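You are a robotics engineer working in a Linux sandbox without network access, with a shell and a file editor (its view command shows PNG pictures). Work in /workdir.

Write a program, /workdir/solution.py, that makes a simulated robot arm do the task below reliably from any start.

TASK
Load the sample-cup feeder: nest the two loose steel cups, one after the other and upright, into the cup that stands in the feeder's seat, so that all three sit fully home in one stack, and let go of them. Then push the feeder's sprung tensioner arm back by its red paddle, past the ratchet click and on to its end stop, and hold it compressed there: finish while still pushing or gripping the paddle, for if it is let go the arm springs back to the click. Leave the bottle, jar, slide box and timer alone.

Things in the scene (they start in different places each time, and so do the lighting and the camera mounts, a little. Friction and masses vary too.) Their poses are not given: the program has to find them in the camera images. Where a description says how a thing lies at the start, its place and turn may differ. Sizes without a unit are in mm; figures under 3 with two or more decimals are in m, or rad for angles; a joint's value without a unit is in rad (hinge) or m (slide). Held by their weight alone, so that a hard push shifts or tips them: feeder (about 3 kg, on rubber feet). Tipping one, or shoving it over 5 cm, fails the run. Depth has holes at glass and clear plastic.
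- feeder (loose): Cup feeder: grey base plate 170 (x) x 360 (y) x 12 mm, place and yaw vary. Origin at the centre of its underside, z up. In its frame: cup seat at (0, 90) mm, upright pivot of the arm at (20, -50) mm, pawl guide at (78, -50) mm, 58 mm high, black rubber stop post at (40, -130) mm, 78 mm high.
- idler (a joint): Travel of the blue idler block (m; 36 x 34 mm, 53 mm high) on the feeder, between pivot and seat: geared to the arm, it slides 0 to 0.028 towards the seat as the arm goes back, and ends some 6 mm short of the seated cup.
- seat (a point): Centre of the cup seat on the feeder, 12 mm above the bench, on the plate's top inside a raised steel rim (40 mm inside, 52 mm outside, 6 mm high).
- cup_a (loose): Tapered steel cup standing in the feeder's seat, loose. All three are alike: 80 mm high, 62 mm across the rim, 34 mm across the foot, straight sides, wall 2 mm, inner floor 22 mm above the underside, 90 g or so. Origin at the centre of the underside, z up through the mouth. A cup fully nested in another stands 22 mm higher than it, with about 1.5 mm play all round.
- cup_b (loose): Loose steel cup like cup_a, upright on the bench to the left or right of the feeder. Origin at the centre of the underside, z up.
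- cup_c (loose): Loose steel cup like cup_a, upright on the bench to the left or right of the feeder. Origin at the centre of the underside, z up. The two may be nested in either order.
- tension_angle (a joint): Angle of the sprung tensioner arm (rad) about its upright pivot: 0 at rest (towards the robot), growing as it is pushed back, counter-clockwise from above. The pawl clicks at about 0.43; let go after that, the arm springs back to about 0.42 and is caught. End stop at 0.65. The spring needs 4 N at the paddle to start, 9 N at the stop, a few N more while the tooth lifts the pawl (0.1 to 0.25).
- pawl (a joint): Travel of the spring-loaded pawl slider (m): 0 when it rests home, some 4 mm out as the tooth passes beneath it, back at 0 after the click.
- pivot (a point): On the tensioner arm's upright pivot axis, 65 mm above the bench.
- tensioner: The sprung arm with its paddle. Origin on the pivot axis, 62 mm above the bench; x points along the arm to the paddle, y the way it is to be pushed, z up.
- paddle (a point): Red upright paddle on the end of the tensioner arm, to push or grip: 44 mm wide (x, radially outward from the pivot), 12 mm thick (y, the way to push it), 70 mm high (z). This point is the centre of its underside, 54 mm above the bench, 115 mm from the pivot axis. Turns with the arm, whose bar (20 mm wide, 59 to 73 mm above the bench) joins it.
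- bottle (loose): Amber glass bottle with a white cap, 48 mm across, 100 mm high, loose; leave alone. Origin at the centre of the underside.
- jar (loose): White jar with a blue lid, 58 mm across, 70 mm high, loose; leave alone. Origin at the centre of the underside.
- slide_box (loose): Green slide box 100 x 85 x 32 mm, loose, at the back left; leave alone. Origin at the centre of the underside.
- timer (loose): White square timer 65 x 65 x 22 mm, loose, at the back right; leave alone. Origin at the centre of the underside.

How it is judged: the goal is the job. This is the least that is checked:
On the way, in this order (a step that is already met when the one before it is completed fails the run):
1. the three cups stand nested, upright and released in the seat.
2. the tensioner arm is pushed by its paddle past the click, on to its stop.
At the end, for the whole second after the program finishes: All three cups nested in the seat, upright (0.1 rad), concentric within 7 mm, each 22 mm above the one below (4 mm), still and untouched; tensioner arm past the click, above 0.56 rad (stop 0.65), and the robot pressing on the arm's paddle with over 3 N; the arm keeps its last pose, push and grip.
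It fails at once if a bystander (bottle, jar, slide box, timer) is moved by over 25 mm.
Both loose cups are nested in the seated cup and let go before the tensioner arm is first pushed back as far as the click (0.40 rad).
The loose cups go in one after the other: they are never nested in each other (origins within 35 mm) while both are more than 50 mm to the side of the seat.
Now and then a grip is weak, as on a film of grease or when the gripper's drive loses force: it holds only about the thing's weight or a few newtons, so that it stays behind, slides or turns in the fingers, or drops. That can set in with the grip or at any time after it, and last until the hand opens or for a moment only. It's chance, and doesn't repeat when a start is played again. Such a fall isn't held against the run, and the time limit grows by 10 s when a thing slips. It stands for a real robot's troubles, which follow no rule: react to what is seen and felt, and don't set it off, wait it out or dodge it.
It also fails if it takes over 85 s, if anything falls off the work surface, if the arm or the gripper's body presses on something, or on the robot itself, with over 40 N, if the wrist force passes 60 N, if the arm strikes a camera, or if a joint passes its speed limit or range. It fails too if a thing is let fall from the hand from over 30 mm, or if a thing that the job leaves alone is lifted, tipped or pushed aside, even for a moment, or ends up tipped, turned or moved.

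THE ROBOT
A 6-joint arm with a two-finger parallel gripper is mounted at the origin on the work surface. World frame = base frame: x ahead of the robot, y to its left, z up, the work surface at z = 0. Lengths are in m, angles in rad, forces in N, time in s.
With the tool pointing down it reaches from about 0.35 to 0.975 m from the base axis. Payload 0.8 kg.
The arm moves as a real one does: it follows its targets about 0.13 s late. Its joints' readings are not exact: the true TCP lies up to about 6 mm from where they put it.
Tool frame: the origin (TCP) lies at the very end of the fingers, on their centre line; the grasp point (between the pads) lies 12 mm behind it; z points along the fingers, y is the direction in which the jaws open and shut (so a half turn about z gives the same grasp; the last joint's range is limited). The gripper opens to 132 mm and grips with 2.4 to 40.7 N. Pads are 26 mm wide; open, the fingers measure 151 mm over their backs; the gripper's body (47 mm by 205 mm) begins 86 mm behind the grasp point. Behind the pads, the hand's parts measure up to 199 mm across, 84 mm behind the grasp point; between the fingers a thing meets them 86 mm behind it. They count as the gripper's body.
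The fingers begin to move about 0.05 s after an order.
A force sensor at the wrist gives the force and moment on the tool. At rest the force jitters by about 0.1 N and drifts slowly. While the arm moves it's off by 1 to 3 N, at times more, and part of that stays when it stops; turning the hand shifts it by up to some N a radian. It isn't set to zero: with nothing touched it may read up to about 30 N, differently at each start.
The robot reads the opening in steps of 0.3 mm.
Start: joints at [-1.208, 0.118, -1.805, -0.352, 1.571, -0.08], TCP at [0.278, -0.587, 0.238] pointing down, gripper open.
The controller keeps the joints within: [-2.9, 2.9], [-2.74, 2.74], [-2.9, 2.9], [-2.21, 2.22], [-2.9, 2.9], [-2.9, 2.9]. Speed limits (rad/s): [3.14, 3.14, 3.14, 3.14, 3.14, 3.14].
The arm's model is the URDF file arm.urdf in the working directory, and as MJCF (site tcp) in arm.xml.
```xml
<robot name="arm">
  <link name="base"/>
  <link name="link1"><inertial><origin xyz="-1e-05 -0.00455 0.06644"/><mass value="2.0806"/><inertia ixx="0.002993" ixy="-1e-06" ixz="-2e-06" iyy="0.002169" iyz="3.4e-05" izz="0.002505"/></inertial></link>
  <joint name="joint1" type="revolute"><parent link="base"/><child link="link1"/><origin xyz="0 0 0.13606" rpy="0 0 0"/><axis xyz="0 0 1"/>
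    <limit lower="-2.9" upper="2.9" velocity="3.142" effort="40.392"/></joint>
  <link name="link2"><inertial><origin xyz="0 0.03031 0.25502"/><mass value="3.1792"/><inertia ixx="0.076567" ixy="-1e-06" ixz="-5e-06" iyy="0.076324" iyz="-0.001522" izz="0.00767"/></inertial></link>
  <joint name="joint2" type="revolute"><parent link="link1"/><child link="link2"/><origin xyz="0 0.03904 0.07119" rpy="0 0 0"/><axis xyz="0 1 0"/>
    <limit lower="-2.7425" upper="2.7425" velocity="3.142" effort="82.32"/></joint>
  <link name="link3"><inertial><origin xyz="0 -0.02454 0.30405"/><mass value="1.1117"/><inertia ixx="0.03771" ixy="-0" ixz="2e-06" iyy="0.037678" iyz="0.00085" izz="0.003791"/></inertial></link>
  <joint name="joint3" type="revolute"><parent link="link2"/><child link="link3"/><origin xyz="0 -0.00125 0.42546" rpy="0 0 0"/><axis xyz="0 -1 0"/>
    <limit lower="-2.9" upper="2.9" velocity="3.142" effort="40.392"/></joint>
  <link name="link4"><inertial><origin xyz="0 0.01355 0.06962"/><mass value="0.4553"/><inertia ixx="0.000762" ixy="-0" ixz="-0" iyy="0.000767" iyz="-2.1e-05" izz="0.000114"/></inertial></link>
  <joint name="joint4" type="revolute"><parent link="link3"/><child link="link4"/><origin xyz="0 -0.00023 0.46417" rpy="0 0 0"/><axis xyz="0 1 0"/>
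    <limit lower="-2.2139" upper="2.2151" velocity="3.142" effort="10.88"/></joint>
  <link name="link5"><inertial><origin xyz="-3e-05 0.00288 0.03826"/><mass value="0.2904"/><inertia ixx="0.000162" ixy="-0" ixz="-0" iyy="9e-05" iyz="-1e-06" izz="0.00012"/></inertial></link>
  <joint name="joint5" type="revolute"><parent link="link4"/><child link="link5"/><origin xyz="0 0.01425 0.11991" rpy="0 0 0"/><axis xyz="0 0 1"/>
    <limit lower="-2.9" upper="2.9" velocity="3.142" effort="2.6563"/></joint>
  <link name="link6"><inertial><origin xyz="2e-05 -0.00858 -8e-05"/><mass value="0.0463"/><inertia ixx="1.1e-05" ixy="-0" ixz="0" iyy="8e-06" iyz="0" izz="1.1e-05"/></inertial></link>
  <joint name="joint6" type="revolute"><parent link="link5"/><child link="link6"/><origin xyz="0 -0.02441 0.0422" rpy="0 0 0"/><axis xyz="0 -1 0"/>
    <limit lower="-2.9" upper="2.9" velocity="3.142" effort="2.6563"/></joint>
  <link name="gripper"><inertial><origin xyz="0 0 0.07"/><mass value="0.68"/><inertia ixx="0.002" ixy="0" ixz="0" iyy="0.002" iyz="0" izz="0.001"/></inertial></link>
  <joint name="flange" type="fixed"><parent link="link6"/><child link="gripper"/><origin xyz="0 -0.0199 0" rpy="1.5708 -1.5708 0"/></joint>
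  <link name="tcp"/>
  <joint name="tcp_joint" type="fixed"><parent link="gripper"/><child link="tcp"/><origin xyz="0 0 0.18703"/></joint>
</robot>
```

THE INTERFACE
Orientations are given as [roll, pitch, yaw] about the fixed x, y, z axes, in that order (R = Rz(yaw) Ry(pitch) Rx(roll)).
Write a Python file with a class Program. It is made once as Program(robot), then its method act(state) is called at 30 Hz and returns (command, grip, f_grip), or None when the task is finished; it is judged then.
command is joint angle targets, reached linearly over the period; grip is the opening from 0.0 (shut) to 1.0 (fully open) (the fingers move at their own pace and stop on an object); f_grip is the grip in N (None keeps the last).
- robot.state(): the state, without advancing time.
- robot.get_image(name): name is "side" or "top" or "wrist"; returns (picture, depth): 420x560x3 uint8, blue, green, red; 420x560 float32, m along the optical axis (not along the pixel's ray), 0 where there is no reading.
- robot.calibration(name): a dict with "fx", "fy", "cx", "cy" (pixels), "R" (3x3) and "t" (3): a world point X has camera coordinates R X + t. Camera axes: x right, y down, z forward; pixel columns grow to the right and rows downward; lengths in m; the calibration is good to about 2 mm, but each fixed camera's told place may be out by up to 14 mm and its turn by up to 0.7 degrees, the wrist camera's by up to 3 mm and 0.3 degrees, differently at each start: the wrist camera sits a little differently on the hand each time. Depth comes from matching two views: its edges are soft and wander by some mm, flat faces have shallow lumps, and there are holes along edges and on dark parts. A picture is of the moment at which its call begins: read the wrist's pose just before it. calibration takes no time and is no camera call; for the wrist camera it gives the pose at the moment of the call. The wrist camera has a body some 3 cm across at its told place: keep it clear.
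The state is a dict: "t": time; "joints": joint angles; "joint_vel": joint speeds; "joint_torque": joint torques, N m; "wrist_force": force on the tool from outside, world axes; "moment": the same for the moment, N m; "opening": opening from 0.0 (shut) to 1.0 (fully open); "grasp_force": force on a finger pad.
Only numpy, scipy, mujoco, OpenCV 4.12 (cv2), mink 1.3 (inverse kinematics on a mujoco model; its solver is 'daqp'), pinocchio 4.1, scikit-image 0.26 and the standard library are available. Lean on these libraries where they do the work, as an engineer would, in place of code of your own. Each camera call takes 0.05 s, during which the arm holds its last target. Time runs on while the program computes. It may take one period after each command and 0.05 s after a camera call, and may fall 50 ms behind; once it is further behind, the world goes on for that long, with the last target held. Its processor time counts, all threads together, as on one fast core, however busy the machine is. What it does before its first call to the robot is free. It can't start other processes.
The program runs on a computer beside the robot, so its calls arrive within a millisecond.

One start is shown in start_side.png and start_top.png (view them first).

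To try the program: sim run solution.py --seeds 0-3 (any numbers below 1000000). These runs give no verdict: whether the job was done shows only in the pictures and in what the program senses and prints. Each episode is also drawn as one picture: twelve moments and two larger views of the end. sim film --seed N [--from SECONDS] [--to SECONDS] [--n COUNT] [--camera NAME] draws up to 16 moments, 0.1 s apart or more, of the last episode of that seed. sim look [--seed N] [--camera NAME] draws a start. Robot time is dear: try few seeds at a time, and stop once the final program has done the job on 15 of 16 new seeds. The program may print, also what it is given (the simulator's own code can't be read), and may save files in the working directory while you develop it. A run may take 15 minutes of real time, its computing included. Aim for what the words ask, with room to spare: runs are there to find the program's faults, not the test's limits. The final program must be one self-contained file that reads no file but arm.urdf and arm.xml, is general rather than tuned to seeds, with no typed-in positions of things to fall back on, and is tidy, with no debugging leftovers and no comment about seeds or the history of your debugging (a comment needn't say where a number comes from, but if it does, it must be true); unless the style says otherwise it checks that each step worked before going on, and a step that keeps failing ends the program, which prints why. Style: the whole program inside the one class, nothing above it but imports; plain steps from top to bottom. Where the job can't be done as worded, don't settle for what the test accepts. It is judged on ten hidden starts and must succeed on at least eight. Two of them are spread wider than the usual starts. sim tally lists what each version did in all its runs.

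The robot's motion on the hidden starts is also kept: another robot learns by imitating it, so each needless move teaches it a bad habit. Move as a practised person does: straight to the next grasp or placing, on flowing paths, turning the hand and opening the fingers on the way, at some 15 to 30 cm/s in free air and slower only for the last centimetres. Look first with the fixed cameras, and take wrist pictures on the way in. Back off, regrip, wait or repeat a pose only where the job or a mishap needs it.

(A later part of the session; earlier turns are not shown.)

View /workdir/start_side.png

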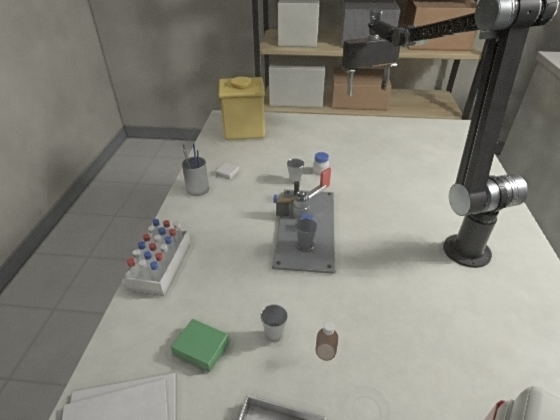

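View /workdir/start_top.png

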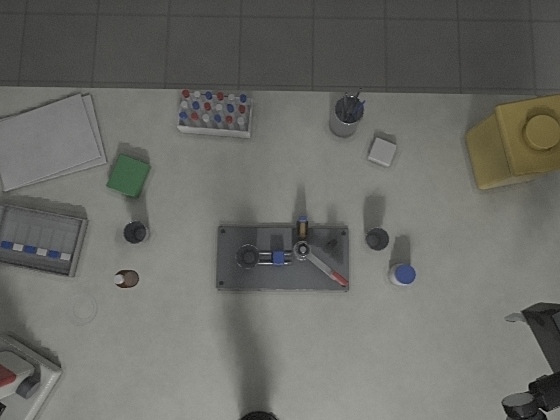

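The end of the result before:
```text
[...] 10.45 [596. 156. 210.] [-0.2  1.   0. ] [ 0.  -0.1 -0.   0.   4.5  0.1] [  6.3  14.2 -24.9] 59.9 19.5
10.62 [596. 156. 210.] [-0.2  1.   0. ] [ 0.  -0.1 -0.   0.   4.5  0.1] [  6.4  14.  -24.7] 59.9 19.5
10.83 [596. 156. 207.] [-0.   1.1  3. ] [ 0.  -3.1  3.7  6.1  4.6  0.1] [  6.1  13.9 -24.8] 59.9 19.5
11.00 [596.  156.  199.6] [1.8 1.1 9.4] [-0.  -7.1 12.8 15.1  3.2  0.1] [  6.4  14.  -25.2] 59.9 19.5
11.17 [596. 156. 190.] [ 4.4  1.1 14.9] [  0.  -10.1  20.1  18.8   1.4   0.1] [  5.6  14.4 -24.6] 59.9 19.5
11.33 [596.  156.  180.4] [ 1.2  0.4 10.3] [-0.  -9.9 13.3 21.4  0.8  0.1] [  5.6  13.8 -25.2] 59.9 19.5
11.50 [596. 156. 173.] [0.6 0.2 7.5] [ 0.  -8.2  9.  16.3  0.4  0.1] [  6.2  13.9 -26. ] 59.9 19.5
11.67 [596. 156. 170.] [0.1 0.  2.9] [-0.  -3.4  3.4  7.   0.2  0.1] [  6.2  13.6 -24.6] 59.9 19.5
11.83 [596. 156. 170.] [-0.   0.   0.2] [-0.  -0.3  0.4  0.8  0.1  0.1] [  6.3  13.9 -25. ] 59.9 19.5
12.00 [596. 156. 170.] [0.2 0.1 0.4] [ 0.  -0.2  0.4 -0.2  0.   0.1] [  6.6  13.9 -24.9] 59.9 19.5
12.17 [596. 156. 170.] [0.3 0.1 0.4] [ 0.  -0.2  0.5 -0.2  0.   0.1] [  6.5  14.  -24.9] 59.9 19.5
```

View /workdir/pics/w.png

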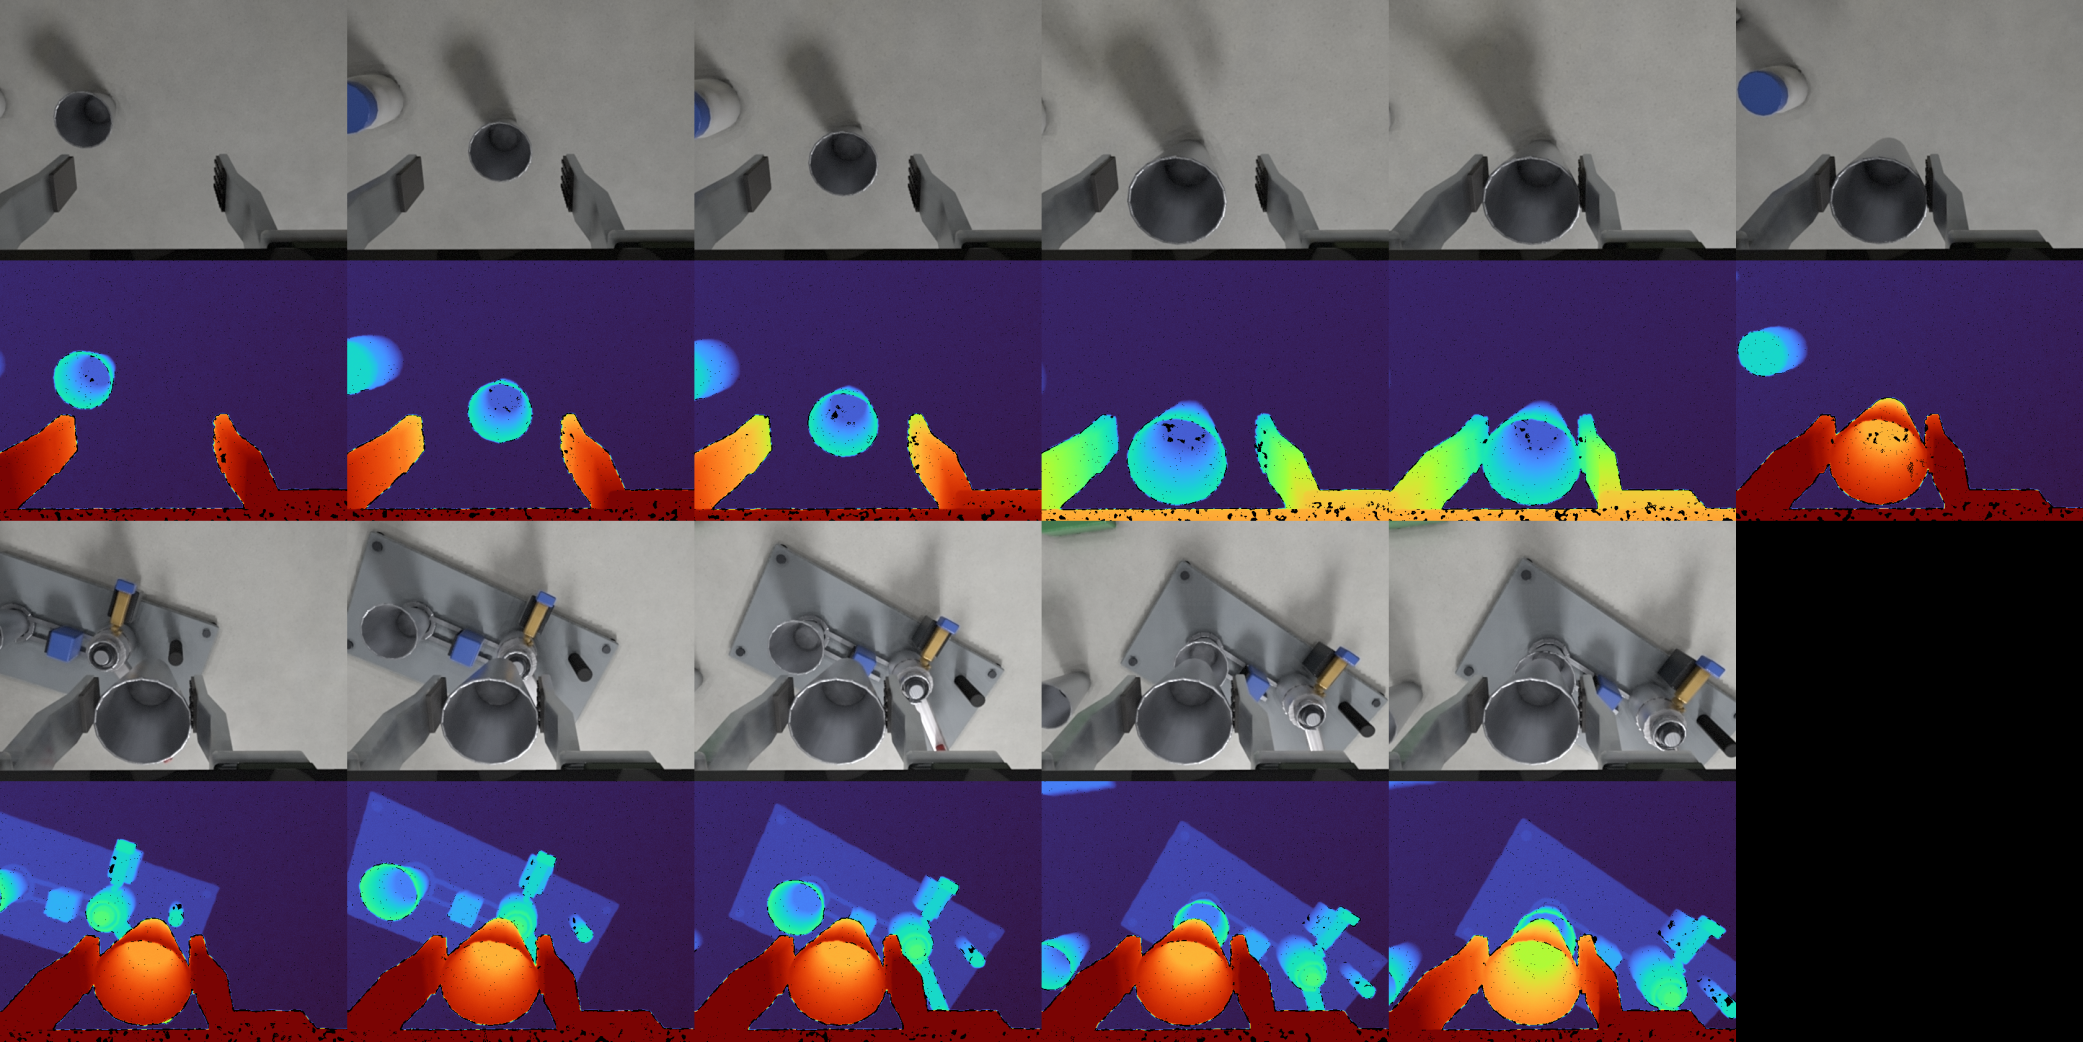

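```bash
cd /workdir; cat > dev/p3.py <<'E'
from u import *
import time,mujoco
from scipy.optimize import least_squares
from scipy.spatial.transform import Rotation as Rot
np.set_printoptions(precision=1,suppress=True,linewidth=200)
m=mujoco.MjModel.from_xml_path('/workdir/arm.xml');D=mujoco.MjData(m)
log,pics=pickle.load(open('/workdir/data/probe.pkl','rb'))
def res(P,eye,o,a):
    d=P-o; h=d@a; rad=d-np.outer(h,a); r=np.linalg.norm(rad,axis=1)+1e-9
    v=eye-P; outer=(v*rad).sum(1)/r-0.175*(v@a)>0
    wall=(r-(0.017+0.175*h-0.002*~outer))*0.985
    wall=np.hypot(wall,np.maximum(h-0.08,0)+np.maximum(np.where(outer,0,0.022)-h,0))
    fl=np.hypot(h-np.where(v@a>0,0.022,0),np.maximum(r-0.018,0))
    return np.minimum(wall,fl),h,r,outer
def fit(P,eye,o,a,free):
    B=np.linalg.svd(a[None])[2][1:]
    def un(x):
        ax=a+x[3:]@B*10 if free else a
        ax=ax/np.linalg.norm(ax); return o+0.05*a+x[:3]-0.05*ax,ax
    x=np.zeros(5 if free else 3)
    for reach,sc in((0.02,0.004),(0.005,0.001)):
        Q=P[res(P,eye,*un(x))[0]<reach]; Q=Q[::max(1,len(Q)//500)]
        x=least_squares(lambda x:res(Q,eye,*un(x))[0],x,loss='cauchy',f_scale=sc,x_scale=0.01,max_nfev=15,xtol=1e-3,ftol=1e-3).x
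    return un(x),res(Q,eye,*un(x))
o=np.zeros((900,2000,3),np.uint8);k=0
for i,(im,dp,c,st) in enumerate(pics):
    D.qpos[:]=st['joints'];mujoco.mj_kinematics(m,D);p=D.site_xpos[0].copy();R=D.site_xmat[0].reshape(3,3).copy()
    eye=-c['R'].T@c['t']; K=np.ones((3,3),np.uint8)
    ok=(dp>0)&(cv2.dilate(dp,K)-cv2.erode(np.where(dp>0,dp,9).astype('f4'),K)<0.008)
    P=cloud(dp,c)[::2,::2][ok[::2,::2]]
    jobs=[]
    if i<5: jobs+=[('loose',P[P[:,2]>0.012],np.array([0.451,-0.493,0]),0),('looseF',P[P[:,2]>0.012],np.array([0.451,-0.493,0]),1)]
    if i>=4: jobs+=[('held',P[np.abs(((P-p)@R)[:,1])<0.028],p+R[:,2]*0.066,1)]
    if i>=6: jobs+=[('seat',P[(P[:,2]>0.025)&(P[:,2]<0.1)],np.array([0.596,0.156,0.012]),0),('seatF',P[(P[:,2]>0.025)&(P[:,2]<0.1)],np.array([0.596,0.156,0.012]),1)]
    for n,Q,g,fr in jobs:
        Q=Q[np.linalg.norm(Q-g-[0,0,0.04],axis=1)<0.075]
        t=time.time();(oo,a),(e,h,r,ou)=fit(Q,eye,g,np.array([0,0,1.]),fr);t=time.time()-t
        if n=='held': oo=R.T@(oo-p);a=R.T@a
        print(i,n,len(Q),oo*1000,a*1000,'med %.2f'%(np.median(e)*1000),'%.0fms'%(t*1000))
        if n in('loose','held','seat') and k<16:
            for hh,rr,u in zip(h,r,ou): cv2.circle(o,(int(k%8*250+rr*5000),int(k//8*450+440-hh*5000)),1,(0,255,0) if u else (255,255,255))
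            for dr in (0,10): cv2.line(o,(k%8*250+85-dr,k//8*450+440),(k%8*250+155-dr,k//8*450+40),(0,0,255))
            k+=1
cv2.imwrite('/workdir/pics/f.png',o)
E
python dev/p3.py
```

View /workdir/pics/f.png

```text
0 loose 1415 [ 441.9 -481.     5.7] [   0.    0. 1000.] med 0.38 55ms
0 looseF 1415 [ 442.5 -480.8    5.7] [  -9.3   -2.6 1000. ] med 0.37 21ms
1 loose 1614 [ 441.9 -481.5    5. ] [   0.    0. 1000.] med 0.34 11ms
1 looseF 1614 [ 442.6 -481.6    5.1] [-11.1   1.7 999.9] med 0.30 12ms
2 loose 1929 [ 441.8 -481.7    5. ] [   0.    0. 1000.] med 0.32 10ms
2 looseF 1929 [ 442.1 -481.5    5. ] [  -4.4   -3.3 1000. ] med 0.32 13ms
3 loose 5257 [ 441.4 -482.     5. ] [   0.    0. 1000.] med 0.33 15ms
3 looseF 5257 [ 442.3 -482.1    5. ] [-15.2   0.4 999.9] med 0.32 18ms
4 loose 5481 [ 437.9 -486.4    5.1] [   0.    0. 1000.] med 0.34 16ms
4 looseF 5481 [ 438.6 -486.8    5.1] [-10.1   7.6 999.9] med 0.33 16ms
4 held 7592 [-13.3   0.1  61.5] [ -20.5    8.8 -999.8] med 0.35 28ms
5 held 4197 [-12.1   0.3  61.5] [ -34.6    5.2 -999.4] med 0.30 16ms
6 held 4337 [-11.9  -0.   61.4] [ -38.3   10.6 -999.2] med 0.31 21ms
6 seat 468 [573.7 151.5  18. ] [   0.    0. 1000.] med 0.35 17ms
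6 seatF 468 [573.3 152.   18.1] [  9.3  -9.3 999.9] med 0.31 18ms
7 held 4312 [-12.   -0.2  61.5] [ -35.8   13.3 -999.3] med 0.32 16ms
7 seat 1511 [574.2 151.2  17.9] [   0.    0. 1000.] med 0.39 13ms
7 seatF 1511 [575.1 151.8  17.9] [-15.   -9.1 999.8] med 0.37 17ms
8 held 4305 [-11.8   0.   61.3] [ -39.9    8.8 -999.2] med 0.33 16ms
8 seat 1283 [574.2 151.3  17.9] [   0.    0. 1000.] med 0.33 12ms
8 seatF 1283 [574.4 151.6  17.8] [  -3.    -6.6 1000. ] med 0.35 20ms
9 held 4301 [-12.4  -0.1  61.5] [ -31.7   12.3 -999.4] med 0.32 19ms
9 seat 466 [575.2 151.4  17.2] [   0.    0. 1000.] med 0.41 11ms
9 seatF 466 [575.1 152.3  17.2] [ -1.6 -14.5 999.9] med 0.40 16ms
10 held 4344 [-12.   -0.1  61.6] [ -36.5   11.7 -999.3] med 0.32 19ms
10 seat 224 [573.7 151.3  17.2] [   0.    0. 1000.] med 0.32 10ms
10 seatF 224 [572.1 152.5  17.4] [ 19.9 -18.1 999.6] med 0.29 11ms
```

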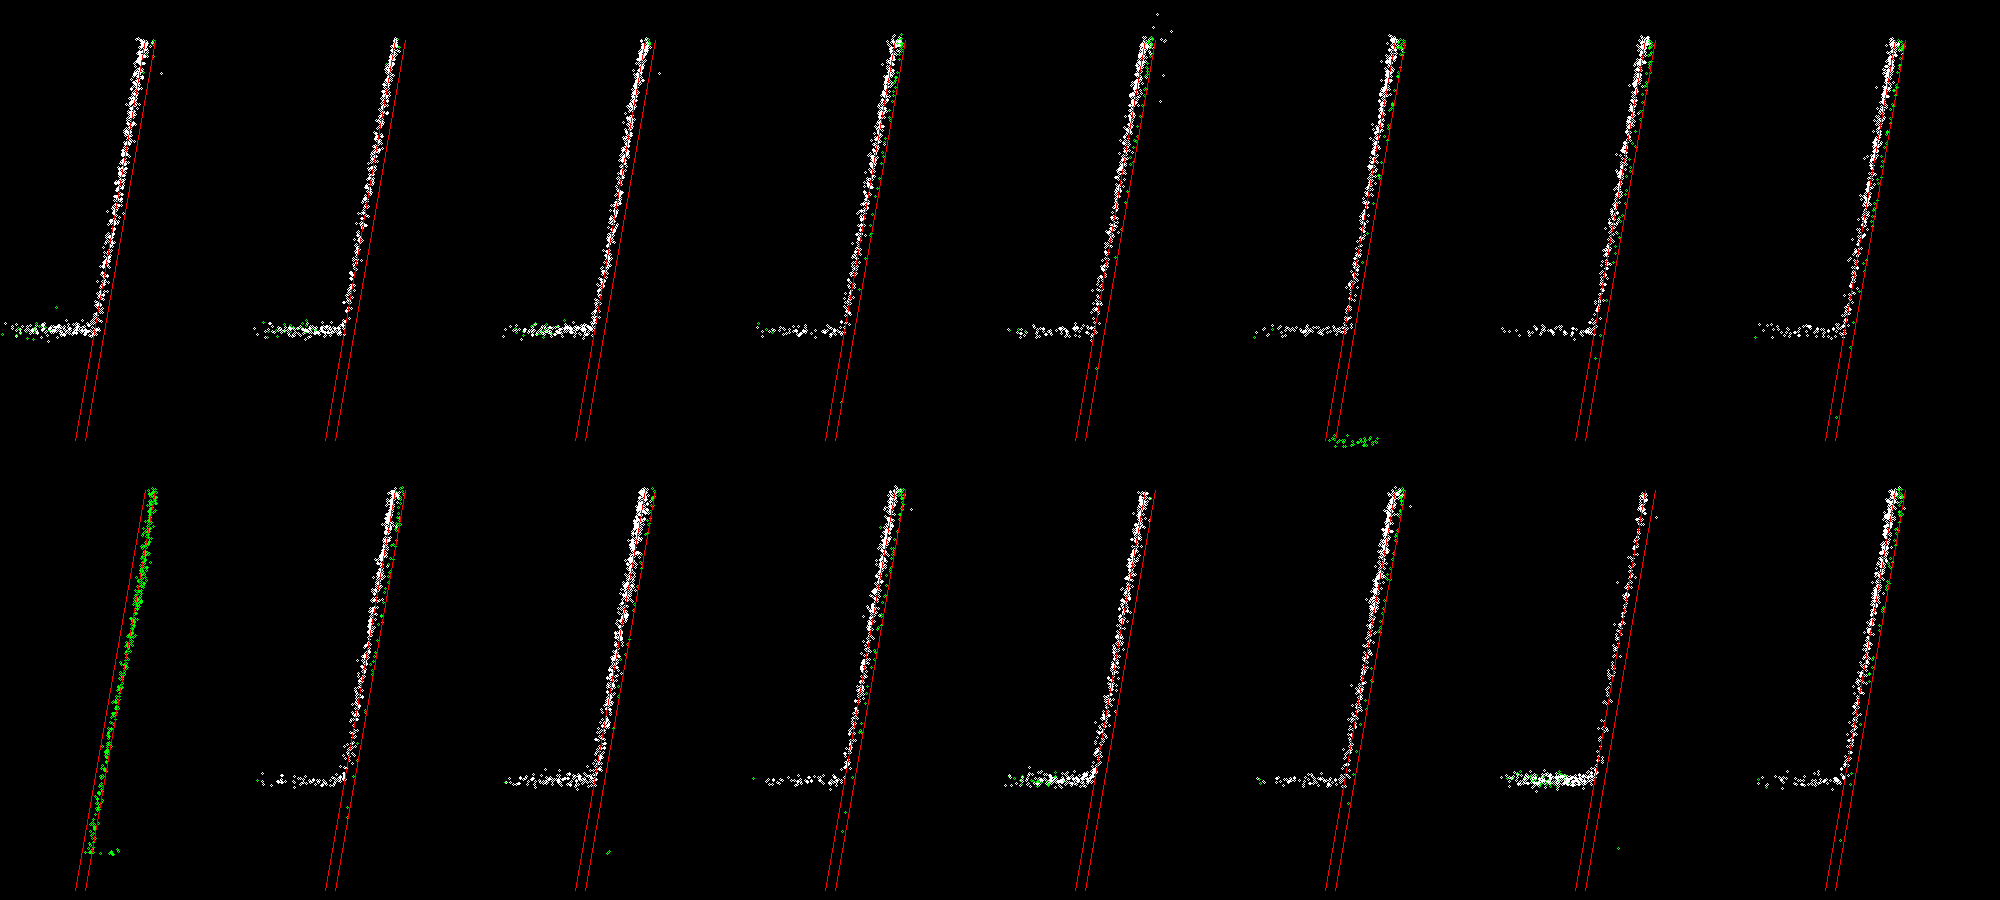

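```bash
cd /workdir; cat > solution.py <<'E'
import cv2
import mink
import mujoco
import numpy as np
from scipy import ndimage
from scipy.optimize import least_squares
from scipy.spatial.transform import Rotation


class Program:
    """Nests the two loose cups in the seated one, then holds the tensioner on its stop.

    The steps are generators that yield once per control period. A hand pose is
    (x, y, z, roll, pitch, yaw). A cup is (foot, axis): the centre of its underside
    and the unit vector through its mouth.
    """

    DT = 1 / 30
    UP = np.array([0.0, 0.0, 1.0])

    CUP_HEIGHT, FOOT_RADIUS, RIM_RADIUS, WALL, FLOOR = 0.080, 0.017, 0.031, 0.002, 0.022
    TAPER = (RIM_RADIUS - FOOT_RADIUS) / CUP_HEIGHT
    PLATE_TOP, SEAT_TO_PIVOT = 0.012, np.hypot(0.020, 0.140)
    ARM_LENGTH, PADDLE_TOP, PADDLE_THICKNESS, STOP_ANGLE = 0.115, 0.124, 0.012, 0.65

    FULL_OPENING, PAD_WIDTH = 0.132, 0.026
    CUP_OPENING, GRIP_FORCE = 0.088, 20.0
    GRIP_DEPTH = 0.016  # finger ends below the rim; a nested cup stands 22 mm proud
    PUSH_HEIGHT = 0.085  # finger ends above the tensioner's bar

    SPEED, ACCELERATION = 0.28, 0.7
    TURN_RADIUS = 0.16  # metres of path that one radian of turning counts as
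    HEADROOM = 0.035
    TRIES = 5

    def __init__(self, robot):
        model = mujoco.MjModel.from_xml_path("arm.xml")
        self.commanded, self.measured = mink.Configuration(model), mink.Configuration(model)
        self.tcp_task = mink.FrameTask("tcp", "site", position_cost=1.0, orientation_cost=0.3)
        self.limits = [mink.ConfigurationLimit(model, min_distance_from_limits=0.05)]
        self.robot = robot
        self.state = robot.state()
        self.commanded.update(self.state["joints"])
        position, rotation = self.tcp()
        roll, pitch, yaw = Rotation.from_matrix(rotation).as_euler("xyz")
        self.pose = np.r_[position, roll % (2 * np.pi), pitch, yaw]
        self.home = self.pose.copy()
        self.goal = self.pose.copy()
        self.velocity = np.zeros(6)
        self.opening = self.FULL_OPENING
        self.steps = self.job()

    def act(self, state):
        self.state = state
        before = self.pose
        try:
            next(self.steps)
        except StopIteration:
            return None
        except RuntimeError as failure:
            print(f"Stopped: {failure}")
            return None
        self.velocity = (self.pose - before) / self.DT
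        return self.solve_joints(), self.opening / self.FULL_OPENING, self.GRIP_FORCE

    # ------------------------------------------------------------------ the job

    def job(self):
        self.calibrate_wrist_camera()
        cups = self.survey()
        for cup in sorted(cups, key=lambda cup: np.linalg.norm(cup[0] - self.pose[:3])):
            yield from self.load(cup)
        yield from self.tension()
        print("Done: three cups nested, tensioner held on its stop.")

    def load(self, cup):
        """Adds one cup to the stack, starting again from wherever a mishap leaves it."""
        start = cup[0]
        self.obstacles = self.obstacles[self.apart(self.obstacles, start) > 0.045]
        for _ in range(self.TRIES):
            if (yield from self.pick(cup)) and (yield from self.nest()):
                cup = self.released_cup()
            else:
                cup = yield from self.find_lost_cup(start)
            if self.is_home(cup):
                self.stack = cup[0] - self.drift
                self.obstacles = np.vstack([self.obstacles, self.rim_points(self.stack)])
                return
            print("The cup is not home in the stack; picking it up again.")
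        raise RuntimeError(f"a cup could not be nested in {self.TRIES} tries")

    def pick(self, cup):
        """Grips the cup across its rim. True if it is between the fingers."""
        self.opening = self.CUP_OPENING
        lean, yaw = self.choose_grasp(cup)
        cup = (cup[0] + self.drift, cup[1])
        looks = [0.09, 0.015]
        seen = False
        for _ in self.travel(self.grasp_pose(cup, lean, yaw), final_speed=0.08):
            if looks and self.apart(self.pose, self.goal) < looks[0]:
                looks.pop(0)
                fit = self.fit_cup(*self.wrist_view()[:2], cup)
                if fit:
                    cup, seen = fit, True
                    self.goal = self.grasp_pose(cup, lean, yaw)
                elif not looks and not seen:
                    print("The cup is not where it was seen.")
                    return False
            yield
        yield from self.wait_until(lambda: self.distance_to_goal() < 0.003, 0.5)
        self.opening = 0.0
        yield from self.wait_until(lambda: self.state["grasp_force"] > 0.6 * self.GRIP_FORCE, 0.8)
        position, rotation = self.tcp()
        self.held = (rotation.T @ (cup[0] - position), rotation.T @ cup[1])
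        return self.is_holding()

    def nest(self):
        """Carries the held cup into the stack and lets go. False if it is lost on the way."""
        heading = self.bearing(self.stack - self.pose[:3])
        yaw = self.pose[5]
        looks = [0.10, 0.004]
        forces = []
        for left in self.travel(self.nest_pose(yaw), final_speed=0.03, hang=self.held[0][2]):
            if not self.is_holding():
                print("The cup slipped out of the fingers.")
                return False
            if looks and self.apart(self.pose, self.goal) < looks[0] and left < 0.25:
                looks.pop(0)
                self.sight_stack()
                self.goal = self.nest_pose(yaw)
            forces.append(self.state["wrist_force"][2])
            if left < 0.06 and forces[-1] - np.median(forces[-20:]) > 6.0:
                break
            yield
        yield from self.wait_until(lambda: self.tcp()[0][2] < self.pose[2] + 0.001, 0.2)
        self.opening = self.CUP_OPENING - 0.008
        yield from self.wait_until(lambda: self.gap() > self.opening - 0.004, 1.0)
        return True

    def tension(self):
        """Pushes the paddle round with the side of the shut fingers until the stop is felt."""
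        pivot, rest = self.pivot + self.drift, self.bearing(self.paddle - self.pivot)
        clear_of_stack = self.stack[2] + self.CUP_HEIGHT + 0.015
        looks = [0.08, 0.01]
        for _ in self.travel(self.push_pose(pivot, rest, -0.09), final_speed=0.10):
            if self.tcp()[0][2] > clear_of_stack:
                self.opening = 0.0
            if looks and self.apart(self.pose, self.goal) < looks[0]:
                looks.pop(0)
                pivot = self.sight_paddle(pivot, rest)
                self.goal = self.push_pose(pivot, rest, -0.09)
            yield
        for angle in np.r_[np.arange(-0.09, 0.5, 0.017), np.arange(0.5, 0.70, 0.005)]:
            self.pose = self.push_pose(pivot, rest, angle)
            self.dbg = (pivot, rest, angle)
            yield
        yield from self.wait_until(lambda: False, 1.0)

    def find_lost_cup(self, start):
        raise RuntimeError("lost")
        yield

    # -------------------------------------------------------------- hand poses

    def choose_grasp(self, cup):
        """Lean and yaw of the hand: room round the fingers first, then little turning."""
        radial = self.bearing(cup[0])
        options = [(0.0, yaw) for yaw in radial + np.radians(np.arange(-100, 101, 10))]
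        near = self.obstacles[(self.apart(self.obstacles, cup[0]) < 0.2)
                              & (self.apart(self.obstacles, cup[0]) > 0.045)]

        def cost(option):
            room = self.room_for_hand(self.grasp_pose(cup, *option), near)
            return -min(room, 0.03) + 0.003 * (abs(option[1] - self.pose[5]) + abs(option[1]))

        return min(options, key=cost)

    def room_for_hand(self, pose, obstacles):
        """Least sideways distance from the open hand to anything that reaches up to it."""
        jaw = self.CUP_OPENING / 2
        outline = [(x, side * y, z) for x in (-0.013, 0.013) for side in (-1, 1)
                   for y, z in ((jaw, 0), (jaw + 0.01, 0), (jaw + 0.015, -0.04))]
        outline += [(x, y, z) for x in (-0.025, 0.025) for y in np.linspace(-0.1, 0.1, 5)
                    for z in (-0.095, -0.16)]
        outline += [(0.085, 0.022, -0.15), (0.0, 0.0, -0.24)]
        hand = Rotation.from_euler("xyz", pose[3:]).apply(outline) + pose[:3]
        distances = np.linalg.norm(hand[:, None, :2] - obstacles[:, :2], axis=2)
        return distances[obstacles[:, 2] > hand[:, 2:] - 0.012].min(initial=1.0)

    def grasp_pose(self, cup, lean, yaw):
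        foot, axis = cup
        fingers = Rotation.from_euler("xyz", [np.pi, lean, yaw]).apply(self.UP)
        return np.r_[foot + self.CUP_HEIGHT * axis + self.GRIP_DEPTH * fingers, np.pi, lean, yaw]

    def nest_pose(self, yaw):
        """The pose that stands the held cup upright on the floor of the stack's top cup."""
        foot, (x, y, z) = self.held
        angles = [np.arctan2(y, z) % (2 * np.pi), -np.arctan2(x, np.hypot(y, z)), yaw]
        place = self.stack + self.drift + (self.FLOOR + 0.0005) * self.UP
        return np.r_[place - Rotation.from_euler("xyz", angles).apply(foot), angles]

    def push_pose(self, pivot, rest, angle):
        """The pose in which the fingers' side meets the paddle when the arm is at this angle."""
        along = np.array([np.cos(rest + angle), np.sin(rest + angle), 0.0])
        behind = (self.PADDLE_THICKNESS + self.PAD_WIDTH) / 2
        x, y, _ = pivot + self.ARM_LENGTH * along - behind * np.cross(self.UP, along)
        return np.array([x, y, self.PUSH_HEIGHT, np.pi, 0.0, self.wrap(rest + np.pi / 2) + angle])

    # ------------------------------------------------------------------ motion

    def travel(self, goal, final_speed, hang=0.0):
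        """Moves up, over and down to the goal in one curve, yielding the distance left.

        `hang` is how far a load reaches below the finger ends. The caller may correct
        self.goal on the way; the path is eased over to it.
        """
        start = self.pose
        line = np.linspace(start[:2], goal[:2], 40)
        under = np.linalg.norm(self.obstacles[:, None, :2] + self.drift[:2] - line, axis=2).min(1) < 0.065
        tallest = self.obstacles[under, 2].max(initial=self.CUP_HEIGHT)
        height = max(tallest + hang + self.HEADROOM, goal[2] + 0.06)
        rise = np.r_[start[:2], max(height, start[2]), start[3:]]
        over = np.r_[goal[:2], height, goal[3:]]
        poses, lefts = self.time_path(self.round_corners([start, rise, over, goal]), final_speed)

        self.goal = goal
        easing = np.zeros((2, 6))
        tick = 0
        while tick < len(poses) or np.abs(self.goal - self.pose)[:3].max() > 0.0003:
            index = min(tick, len(poses) - 1)
            easing[0] += 0.3 * (self.goal - goal - easing[0])
            easing[1] += 0.3 * (easing[0] - easing[1])
            self.pose = poses[index] + easing[1]
            tick += 1
            yield lefts[index]

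    def round_corners(self, corners):
        """Dense poses along the polyline, with its corners cut by parabolas."""
        corners = [corner for i, corner in enumerate(corners)
                   if i == 0 or self.length(corner - corners[i - 1]) > 0.002]
        u = np.linspace(0, 1, 30)[:, None]
        pieces = [corners[0]]
        for before, corner, after in zip(corners, corners[1:], corners[2:]):
            ends = []
            for leg in (before - corner, after - corner):
                upright = self.length(leg) < 1.01 * abs(leg[2])
                share = min(0.8, 0.05 / abs(leg[2])) if upright else min(0.5, 0.10 / self.length(leg))
                ends.append(corner + share * leg)
            pieces.append((1 - u) ** 2 * ends[0] + 2 * u * (1 - u) * corner + u ** 2 * ends[1])
        return np.vstack(pieces + [corners[-1]])

    def time_path(self, path, final_speed):
        """One pose per period along the path, and the distance left at each."""
        along = np.r_[0, np.cumsum(self.length(np.diff(path, axis=0)))]
        s, step = np.linspace(0, along[-1], 400, retstep=True)
        path = np.column_stack([np.interp(s, along, column) for column in path.T])
        bend = np.gradient(np.gradient(path, step, axis=0), step, axis=0)
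        curvature = ndimage.uniform_filter1d(self.length(bend), 7) + 1e-6
        speed = np.minimum(self.SPEED, np.sqrt(self.ACCELERATION / curvature))
        speed[s > s[-1] - 0.012] = np.minimum(speed[s > s[-1] - 0.012], final_speed)
        speed[[0, -1]] = 0
        speed = np.sqrt((speed ** 2 + 2 * self.ACCELERATION * np.abs(s[:, None] - s)).min(1))
        times = np.r_[0, np.cumsum(2 * step / (speed[1:] + speed[:-1]))]
        ticks = np.interp(np.arange(-self.DT, times[-1] + 3 * self.DT, self.DT), times, s)
        ticks = ndimage.uniform_filter1d(ticks, 5, mode="nearest")
        return np.column_stack([np.interp(ticks, s, column) for column in path.T]), s[-1] - ticks

    def wait_until(self, condition, timeout):
        end = self.state["t"] + timeout
        while not condition() and self.state["t"] < end:
            yield

    def solve_joints(self):
        rotation = mink.SO3.from_rpy_radians(*self.pose[3:])
        self.tcp_task.set_target(mink.SE3.from_rotation_and_translation(rotation, self.pose[:3]))
        before = self.commanded.q
        for _ in range(3):
            step = mink.solve_ik(self.commanded, [self.tcp_task], 1.0, "daqp", 1e-5, limits=self.limits)
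            self.commanded.integrate_inplace(step, 1.0)
        change = self.commanded.q - before
        self.commanded.update(before + change / max(1.0, np.abs(change).max() / (2.2 * self.DT)))
        return self.commanded.q

    # ----------------------------------------------------------------- sensing

    def tcp(self):
        """Position and rotation of the tool from the joint readings."""
        self.measured.update(self.state["joints"])
        frame = self.measured.get_transform_frame_to_world("tcp", "site")
        return frame.translation(), frame.rotation().as_matrix()

    def distance_to_goal(self):
        return np.linalg.norm(self.tcp()[0] - self.goal[:3])

    def gap(self):
        return self.state["opening"] * self.FULL_OPENING

    def is_holding(self):
        return 0.045 < self.gap() < 0.068

    def is_home(self, cup):
        foot, axis = cup
        error = foot - (self.stack + self.drift + self.FLOOR * self.UP)
        return abs(error[2]) < 0.003 and np.hypot(*error[:2]) < 0.005 and axis[2] > np.cos(0.08)

    # ------------------------------------------------------------------ vision

    def survey(self):
        """Finds the stack, tensioner and obstacles with the top camera; returns the loose cups."""
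        picture, depth, points, eye = self.fixed_view("top")
        height = np.where(depth > 0, points[..., 2], 0)
        cups = [self.fit_blob(blob, eye) for blob in self.blobs(points, height > 0.045, height > 0.016)]
        cups = [cup for cup in cups if cup]
        seated = [foot for foot, _ in cups if foot[2] > self.PLATE_TOP / 2]
        loose = [cup for cup in cups if cup[0][2] <= self.PLATE_TOP / 2]
        if len(seated) != 1 or len(loose) != 2:
            raise RuntimeError(f"saw {len(seated)} seated and {len(loose)} loose cups, not 1 and 2")
        self.stack = seated[0]
        self.drift = np.zeros(3)  # from the top camera's frame to the arm's own, near the feeder

        from_seat = self.apart(points, self.stack)
        paddle = points[self.red(picture) & (height > 0.108) & (from_seat < 0.28)]
        if len(paddle) < 5:
            raise RuntimeError("the red paddle is not to be seen")
        self.paddle = np.median(paddle, axis=0)
        hub = points[(height > 0.08) & (np.abs(from_seat - self.SEAT_TO_PIVOT) < 0.025)
                     & (np.abs(self.apart(points, self.paddle) - self.ARM_LENGTH) < 0.025)]
        if len(hub) < 5:
            raise RuntimeError("the tensioner's pivot is not to be seen")
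        self.pivot = np.median(hub, axis=0)

        hand = (self.apart(points, self.pose) < 0.16) & (height > 0.15)
        solid = (height > 0.018) & (height < 0.25) & ~hand & (self.apart(points, np.zeros(2)) > 0.2)
        glass = ndimage.binary_opening(depth == 0, np.ones((5, 5))) & ndimage.binary_dilation(solid, iterations=12)
        rays = self.unproject(np.ones_like(depth), self.robot.calibration("top"))[0][glass] - eye
        obstacles = np.vstack([points[solid], eye + rays * (0.075 - eye[2]) / rays[:, 2:]])
        obstacles = obstacles[np.argsort(-obstacles[:, 2])]
        self.obstacles = obstacles[np.unique(np.round(obstacles[:, :2] / 0.006), axis=0, return_index=True)[1]]
        return loose

    def calibrate_wrist_camera(self):
        """Takes out the error in the camera's told place by looking at the open pads."""
        self.mount_error = np.zeros(3)
        points = self.wrist_view(stride=1, smooth=False)[0]
        position, rotation = self.tcp()
        points = (points - position) @ rotation
        pads = points[(points[:, 2] > -0.02) & (points[:, 2] < -0.006)]
        x = np.percentile(pads[:, 0], [5, 95]).mean()
        y = (np.median(pads[pads[:, 1] < 0, 1]) + np.median(pads[pads[:, 1] > 0, 1])) / 2
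        z = np.percentile(points[points[:, 2] < 0.01, 2], 99) + 0.002
        self.mount_error = np.clip([x, y, z], -0.004, 0.004)

    def sight_stack(self):
        """Measures the held cup and the stack's top cup in one wrist picture."""
        points, eye, _ = self.wrist_view()
        position, rotation = self.tcp()
        held = (position + rotation @ self.held[0], rotation @ self.held[1])
        between = np.abs((points - position) @ rotation[:, 1]) < self.RIM_RADIUS - 0.003
        held = self.fit_cup(points[between], eye, held, tilt=True) or held
        self.held = (rotation.T @ (held[0] - position), rotation.T @ held[1])
        rest = points[self.cup_distance(points, eye, *held) > 0.004]
        top = self.fit_cup(rest, eye, (self.stack + self.drift, self.UP))
        if top:
            self.drift = top[0] - self.stack

    def released_cup(self):
        points, eye, _ = self.wrist_view()
        position, rotation = self.tcp()
        cup = (position + rotation @ self.held[0], rotation @ self.held[1])
        return self.fit_cup(points, eye, cup, tilt=True)

    def sight_paddle(self, pivot, rest):
        """Moves the pivot so that the paddle's top face lies where the wrist camera sees it."""
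        points, _, colours = self.wrist_view()
        axes = Rotation.from_euler("z", rest).as_matrix()
        red = (points[self.red(colours)] - pivot * [1, 1, 0]) @ axes - [self.ARM_LENGTH, 0, 0]
        red = red[self.apart(red, np.zeros(2)) < 0.045]
        if len(red) < 60:
            return pivot
        top = red[red[:, 2] > np.percentile(red[:, 2], 97) - 0.004]
        low, high = np.percentile(top, [3, 97], axis=0)
        if high[0] - low[0] < 0.034:
            return pivot
        return pivot + axes @ ((low + high) / 2 * [1, 1, 0])

    def wrist_view(self, stride=2, smooth=True):
        """World points, camera place and point colours from the wrist camera."""
        self.state = self.robot.state()
        camera = self.robot.calibration("wrist")
        picture, depth = self.robot.get_image("wrist")
        points, eye = self.unproject(depth, camera, stride)
        valid = depth > 0
        if smooth:
            box = np.ones((3, 3), np.uint8)
            valid &= cv2.dilate(depth, box) - cv2.erode(np.where(valid, depth, np.float32(9)), box) < 0.008
        valid = valid[::stride, ::stride]
        error = self.tcp()[1] @ self.mount_error
        return points[valid] - error, eye - error, picture[::stride, ::stride][valid]

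    def fixed_view(self, name):
        """Picture, depth, world points and place of a fixed camera, levelled to the bench."""
        picture, depth = self.robot.get_image(name)
        points, eye = self.unproject(depth, self.robot.calibration(name))
        bench = points[::6, ::6].reshape(-1, 3)
        bench = bench[np.abs(bench[:, 2]) < 0.04]
        terms = np.c_[bench[:, :2] - eye[:2], np.ones(len(bench))]
        plane = np.array([0, 0, np.median(bench[:, 2])])
        for tolerance in (0.015, 0.008, 0.004, 0.003, 0.003):
            flat = np.abs(bench[:, 2] - terms @ plane) < tolerance
            plane = np.linalg.lstsq(terms[flat], bench[flat, 2], rcond=None)[0]
        level = Rotation.from_rotvec([-plane[1], plane[0], 0]).as_matrix()
        lowered = eye - plane[2] * self.UP
        return picture, depth, (points - eye) @ level.T + lowered, lowered

    def blobs(self, points, core, skirt):
        """The points of each cup-sized connected patch of `core`, with the `skirt` it encloses."""
        labels, _ = ndimage.label(ndimage.binary_closing(core))
        for label, window in enumerate(ndimage.find_objects(labels), 1):
            patch = ndimage.binary_fill_holes(labels[window] == label) & skirt[window]
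            blob = points[window][patch]
            if len(blob) > 100 and 0.045 < np.ptp(blob[:, :2], axis=0).max() < 0.11:
                yield blob

    def fit_blob(self, blob, eye):
        """The upright cup that explains the blob, if there is one."""
        middle = np.percentile(blob, [2, 98], axis=0).mean(0) * [1, 1, 0]
        cup = self.fit_cup(blob, eye, (middle + 0.006 * self.UP, self.UP), scatter=0.003)
        if cup and np.mean(self.cup_distance(blob, eye, *cup) < 0.003) > 0.7 and abs(cup[0][2] - 0.006) < 0.012:
            return cup
        return None

    def fit_cup(self, points, eye, guess, tilt=False, scatter=0.001):
        """Fits the cup's shape to the points round a guess. None if they show no cup."""
        foot, axis = guess
        centre = foot + 0.05 * axis
        points = points[np.abs(points[:, 0] - centre[0]) < 0.075]
        points = points[(np.linalg.norm(points - centre, axis=1) < 0.075) & (points[:, 2] > 0.012)]
        points = points[::len(points) // 1500 + 1]
        across = np.linalg.svd(axis[None])[2][1:]

        def cup(x):
            turned = axis + 10 * x[3:] @ across if tilt else axis
            turned = turned / np.linalg.norm(turned)
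            return centre + x[:3] - 0.05 * turned, turned

        x = np.zeros(5 if tilt else 3)
        for reach, scale in ((0.02, 0.004), (0.006, scatter)):
            near = points[self.cup_distance(points, eye, *cup(x)) < reach]
            if len(near) < 60:
                return None
            near = near[::len(near) // 400 + 1]
            x = least_squares(lambda x: self.cup_distance(near, eye, *cup(x)), x, loss="cauchy",
                              f_scale=scale, x_scale=0.01, max_nfev=15, xtol=1e-3, ftol=1e-3).x
        return cup(x) if np.median(self.cup_distance(near, eye, *cup(x))) < 0.8 * scatter else None

    def cup_distance(self, points, eye, foot, axis):
        """Distance of each point from those faces of the cup that are turned to the camera."""
        offset, sight = points - foot, eye - points
        height = offset @ axis
        outward = offset - height[:, None] * axis
        radius = np.sqrt(np.einsum("ij,ij->i", outward, outward)) + 1e-9
        inside = np.einsum("ij,ij->i", sight, outward) / radius < self.TAPER * (sight @ axis)
        overrun = np.maximum(height - self.CUP_HEIGHT, 0) + np.maximum(self.FLOOR * inside - height, 0)
        wall = np.hypot(radius - self.FOOT_RADIUS - self.TAPER * height + self.WALL * inside, overrun)
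        floor = np.hypot(height - self.FLOOR * (sight @ axis > 0), np.maximum(radius - self.FOOT_RADIUS - 0.001, 0))
        return np.minimum(wall, floor)

    def rim_points(self, foot):
        angles = np.linspace(0, 2 * np.pi, 24)
        circle = np.c_[np.cos(angles), np.sin(angles), np.zeros(24)]
        return foot + self.CUP_HEIGHT * self.UP + self.RIM_RADIUS * circle

    # ------------------------------------------------------------------- small helpers

    @staticmethod
    def unproject(depth, camera, stride=1):
        rows, columns = np.ogrid[:depth.shape[0]:stride, :depth.shape[1]:stride]
        z = depth[::stride, ::stride]
        local = np.stack([(columns - camera["cx"]) / camera["fx"] * z,
                          (rows - camera["cy"]) / camera["fy"] * z, z], axis=-1)
        eye = -camera["R"].T @ camera["t"]
        return local @ camera["R"] + eye, eye

    @staticmethod
    def red(colours):
        return (colours[..., 2] > 1.5 * colours[..., :2].max(-1)) & (colours[..., 2] > 40)

    @staticmethod
    def apart(points, place):
        """Horizontal distance."""
        return np.hypot(points[..., 0] - place[0], points[..., 1] - place[1])

    @staticmethod
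    def bearing(vector):
        return np.arctan2(vector[1], vector[0])

    @staticmethod
    def wrap(angle):
        return (angle + np.pi) % (2 * np.pi) - np.pi

    def length(self, change):
        """Size of a change of pose, turning included."""
        return np.linalg.norm(change * np.repeat([1.0, self.TURN_RADIUS], 3), axis=-1)
E
cat > dev/off.py <<'E'
from u import *
import sys,time,os; sys.path.insert(0,'/workdir'); os.chdir('/workdir')
from solution import Program
np.set_printoptions(precision=1,suppress=True,linewidth=200)
class Fake:
    def __init__(s,d): s.d=d
    def state(s): return s.d['state']
    def calibration(s,n): return s.d[n][2]
    def get_image(s,n): return s.d[n][:2]
if __name__=='__main__':
  for i in range(len(glob.glob('/workdir/data/s*.pkl'))):
    p=Program(Fake(load(i))); t=time.process_time(); p.calibrate_wrist_camera(); t1=time.process_time()
    try: cups=p.survey()
    except RuntimeError as e: print(i,e); continue
    t2=time.process_time()
    a=p.paddle-p.pivot; b=p.stack-p.pivot
    print(i,p.mount_error*1e3,'seat',p.stack*1e3,[c[0]*1e3 for c in cups],'arm %.1f %.1f ang %.1f'%(np.hypot(*a[:2])*1e3,np.hypot(*b[:2])*1e3,np.degrees(p.wrap(p.bearing(a)-p.bearing(b)))),len(p.obstacles),'%.0f %.0f ms'%((t1-t)*1e3,(t2-t1)*1e3))
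E
OMP_NUM_THREADS=1 OPENBLAS_NUM_THREADS=1 python dev/off.py
```

```text
0 saw 2 seated and 1 loose cups, not 1 and 2
1 saw 1 seated and 1 loose cups, not 1 and 2
2 [ 0.2 -0.2 -0.9] seat [606.4 -37.   10.9] [array([543.3, 365.1,  -5.3]), array([397.4, 353.9,  -1. ])] arm 114.2 140.0 ang 135.7 3649 50 161 ms
3 [-2.1  0.2  0.7] seat [473.  -50.4  12.5] [array([526.2, 294.2,  -5.5]), array([ 484.1, -466.4,    2.2])] arm 116.0 139.3 ang 134.7 3581 31 154 ms
4 [ 0.6 -0.4  1.9] seat [557.1 200.1  13.2] [array([ 509.9, -371.1,    3.3]), array([ 411.2, -272.6,   -4.8])] arm 112.7 146.1 ang 134.6 3595 42 178 ms
5 [ 0.3  0.7 -2.3] seat [639.4 171.6  13.2] [array([533. , 329. ,   0.1]), array([372.7, 409.5,   0.1])] arm 116.9 140.0 ang 135.2 3535 51 176 ms
6 saw 1 seated and 1 loose cups, not 1 and 2
7 [-0.3 -1.1 -0.1] seat [631.6  37.5  12.1] [array([ 511.7, -448.6,    4.2]), array([437. , 446.4,  -0.4])] arm 115.1 141.0 ang 135.1 3467 48 192 ms
8 saw 2 seated and 1 loose cups, not 1 and 2
9 [ 0.3  1.  -0.4] seat [644.6  25.4  10. ] [array([ 582.6, -310.8,   -1.5]), array([ 355.1, -271.4,   -2.6])] arm 111.9 139.7 ang 135.0 3577 52 177 ms
10 [-1.2 -2.1  1. ] seat [613.   27.1   9.8] [array([532.8, 395.8,  -4.8]), array([ 360. , -282. ,   -3.1])] arm 114.7 139.8 ang 135.7 3669 52 158 ms
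11 [ 1.  -0.5 -1.6] seat [605.1 166.2  13.7] [array([516.7, 318.3,  -5. ]), array([460.7, 396. ,  -5.4])] arm 113.7 142.1 ang 135.7 3473 38 178 ms
12 saw 1 seated and 1 loose cups, not 1 and 2
13 saw 2 seated and 1 loose cups, not 1 and 2
14 [-0.7  0.4 -0.5] seat [595.8  32.2  12.1] [array([510.6, 362.9,   1.3]), array([ 478. , -276.8,   -5.7])] arm 114.1 140.4 ang 134.6 3555 50 176 ms
15 [ 0.5 -3.  -1.6] seat [576.9   8.7  12.8] [array([504.2, 285.6,  -5.9]), array([ 332.6, -289.9,   -2.6])] arm 112.2 140.1 ang 136.7 3549 50 194 ms
```

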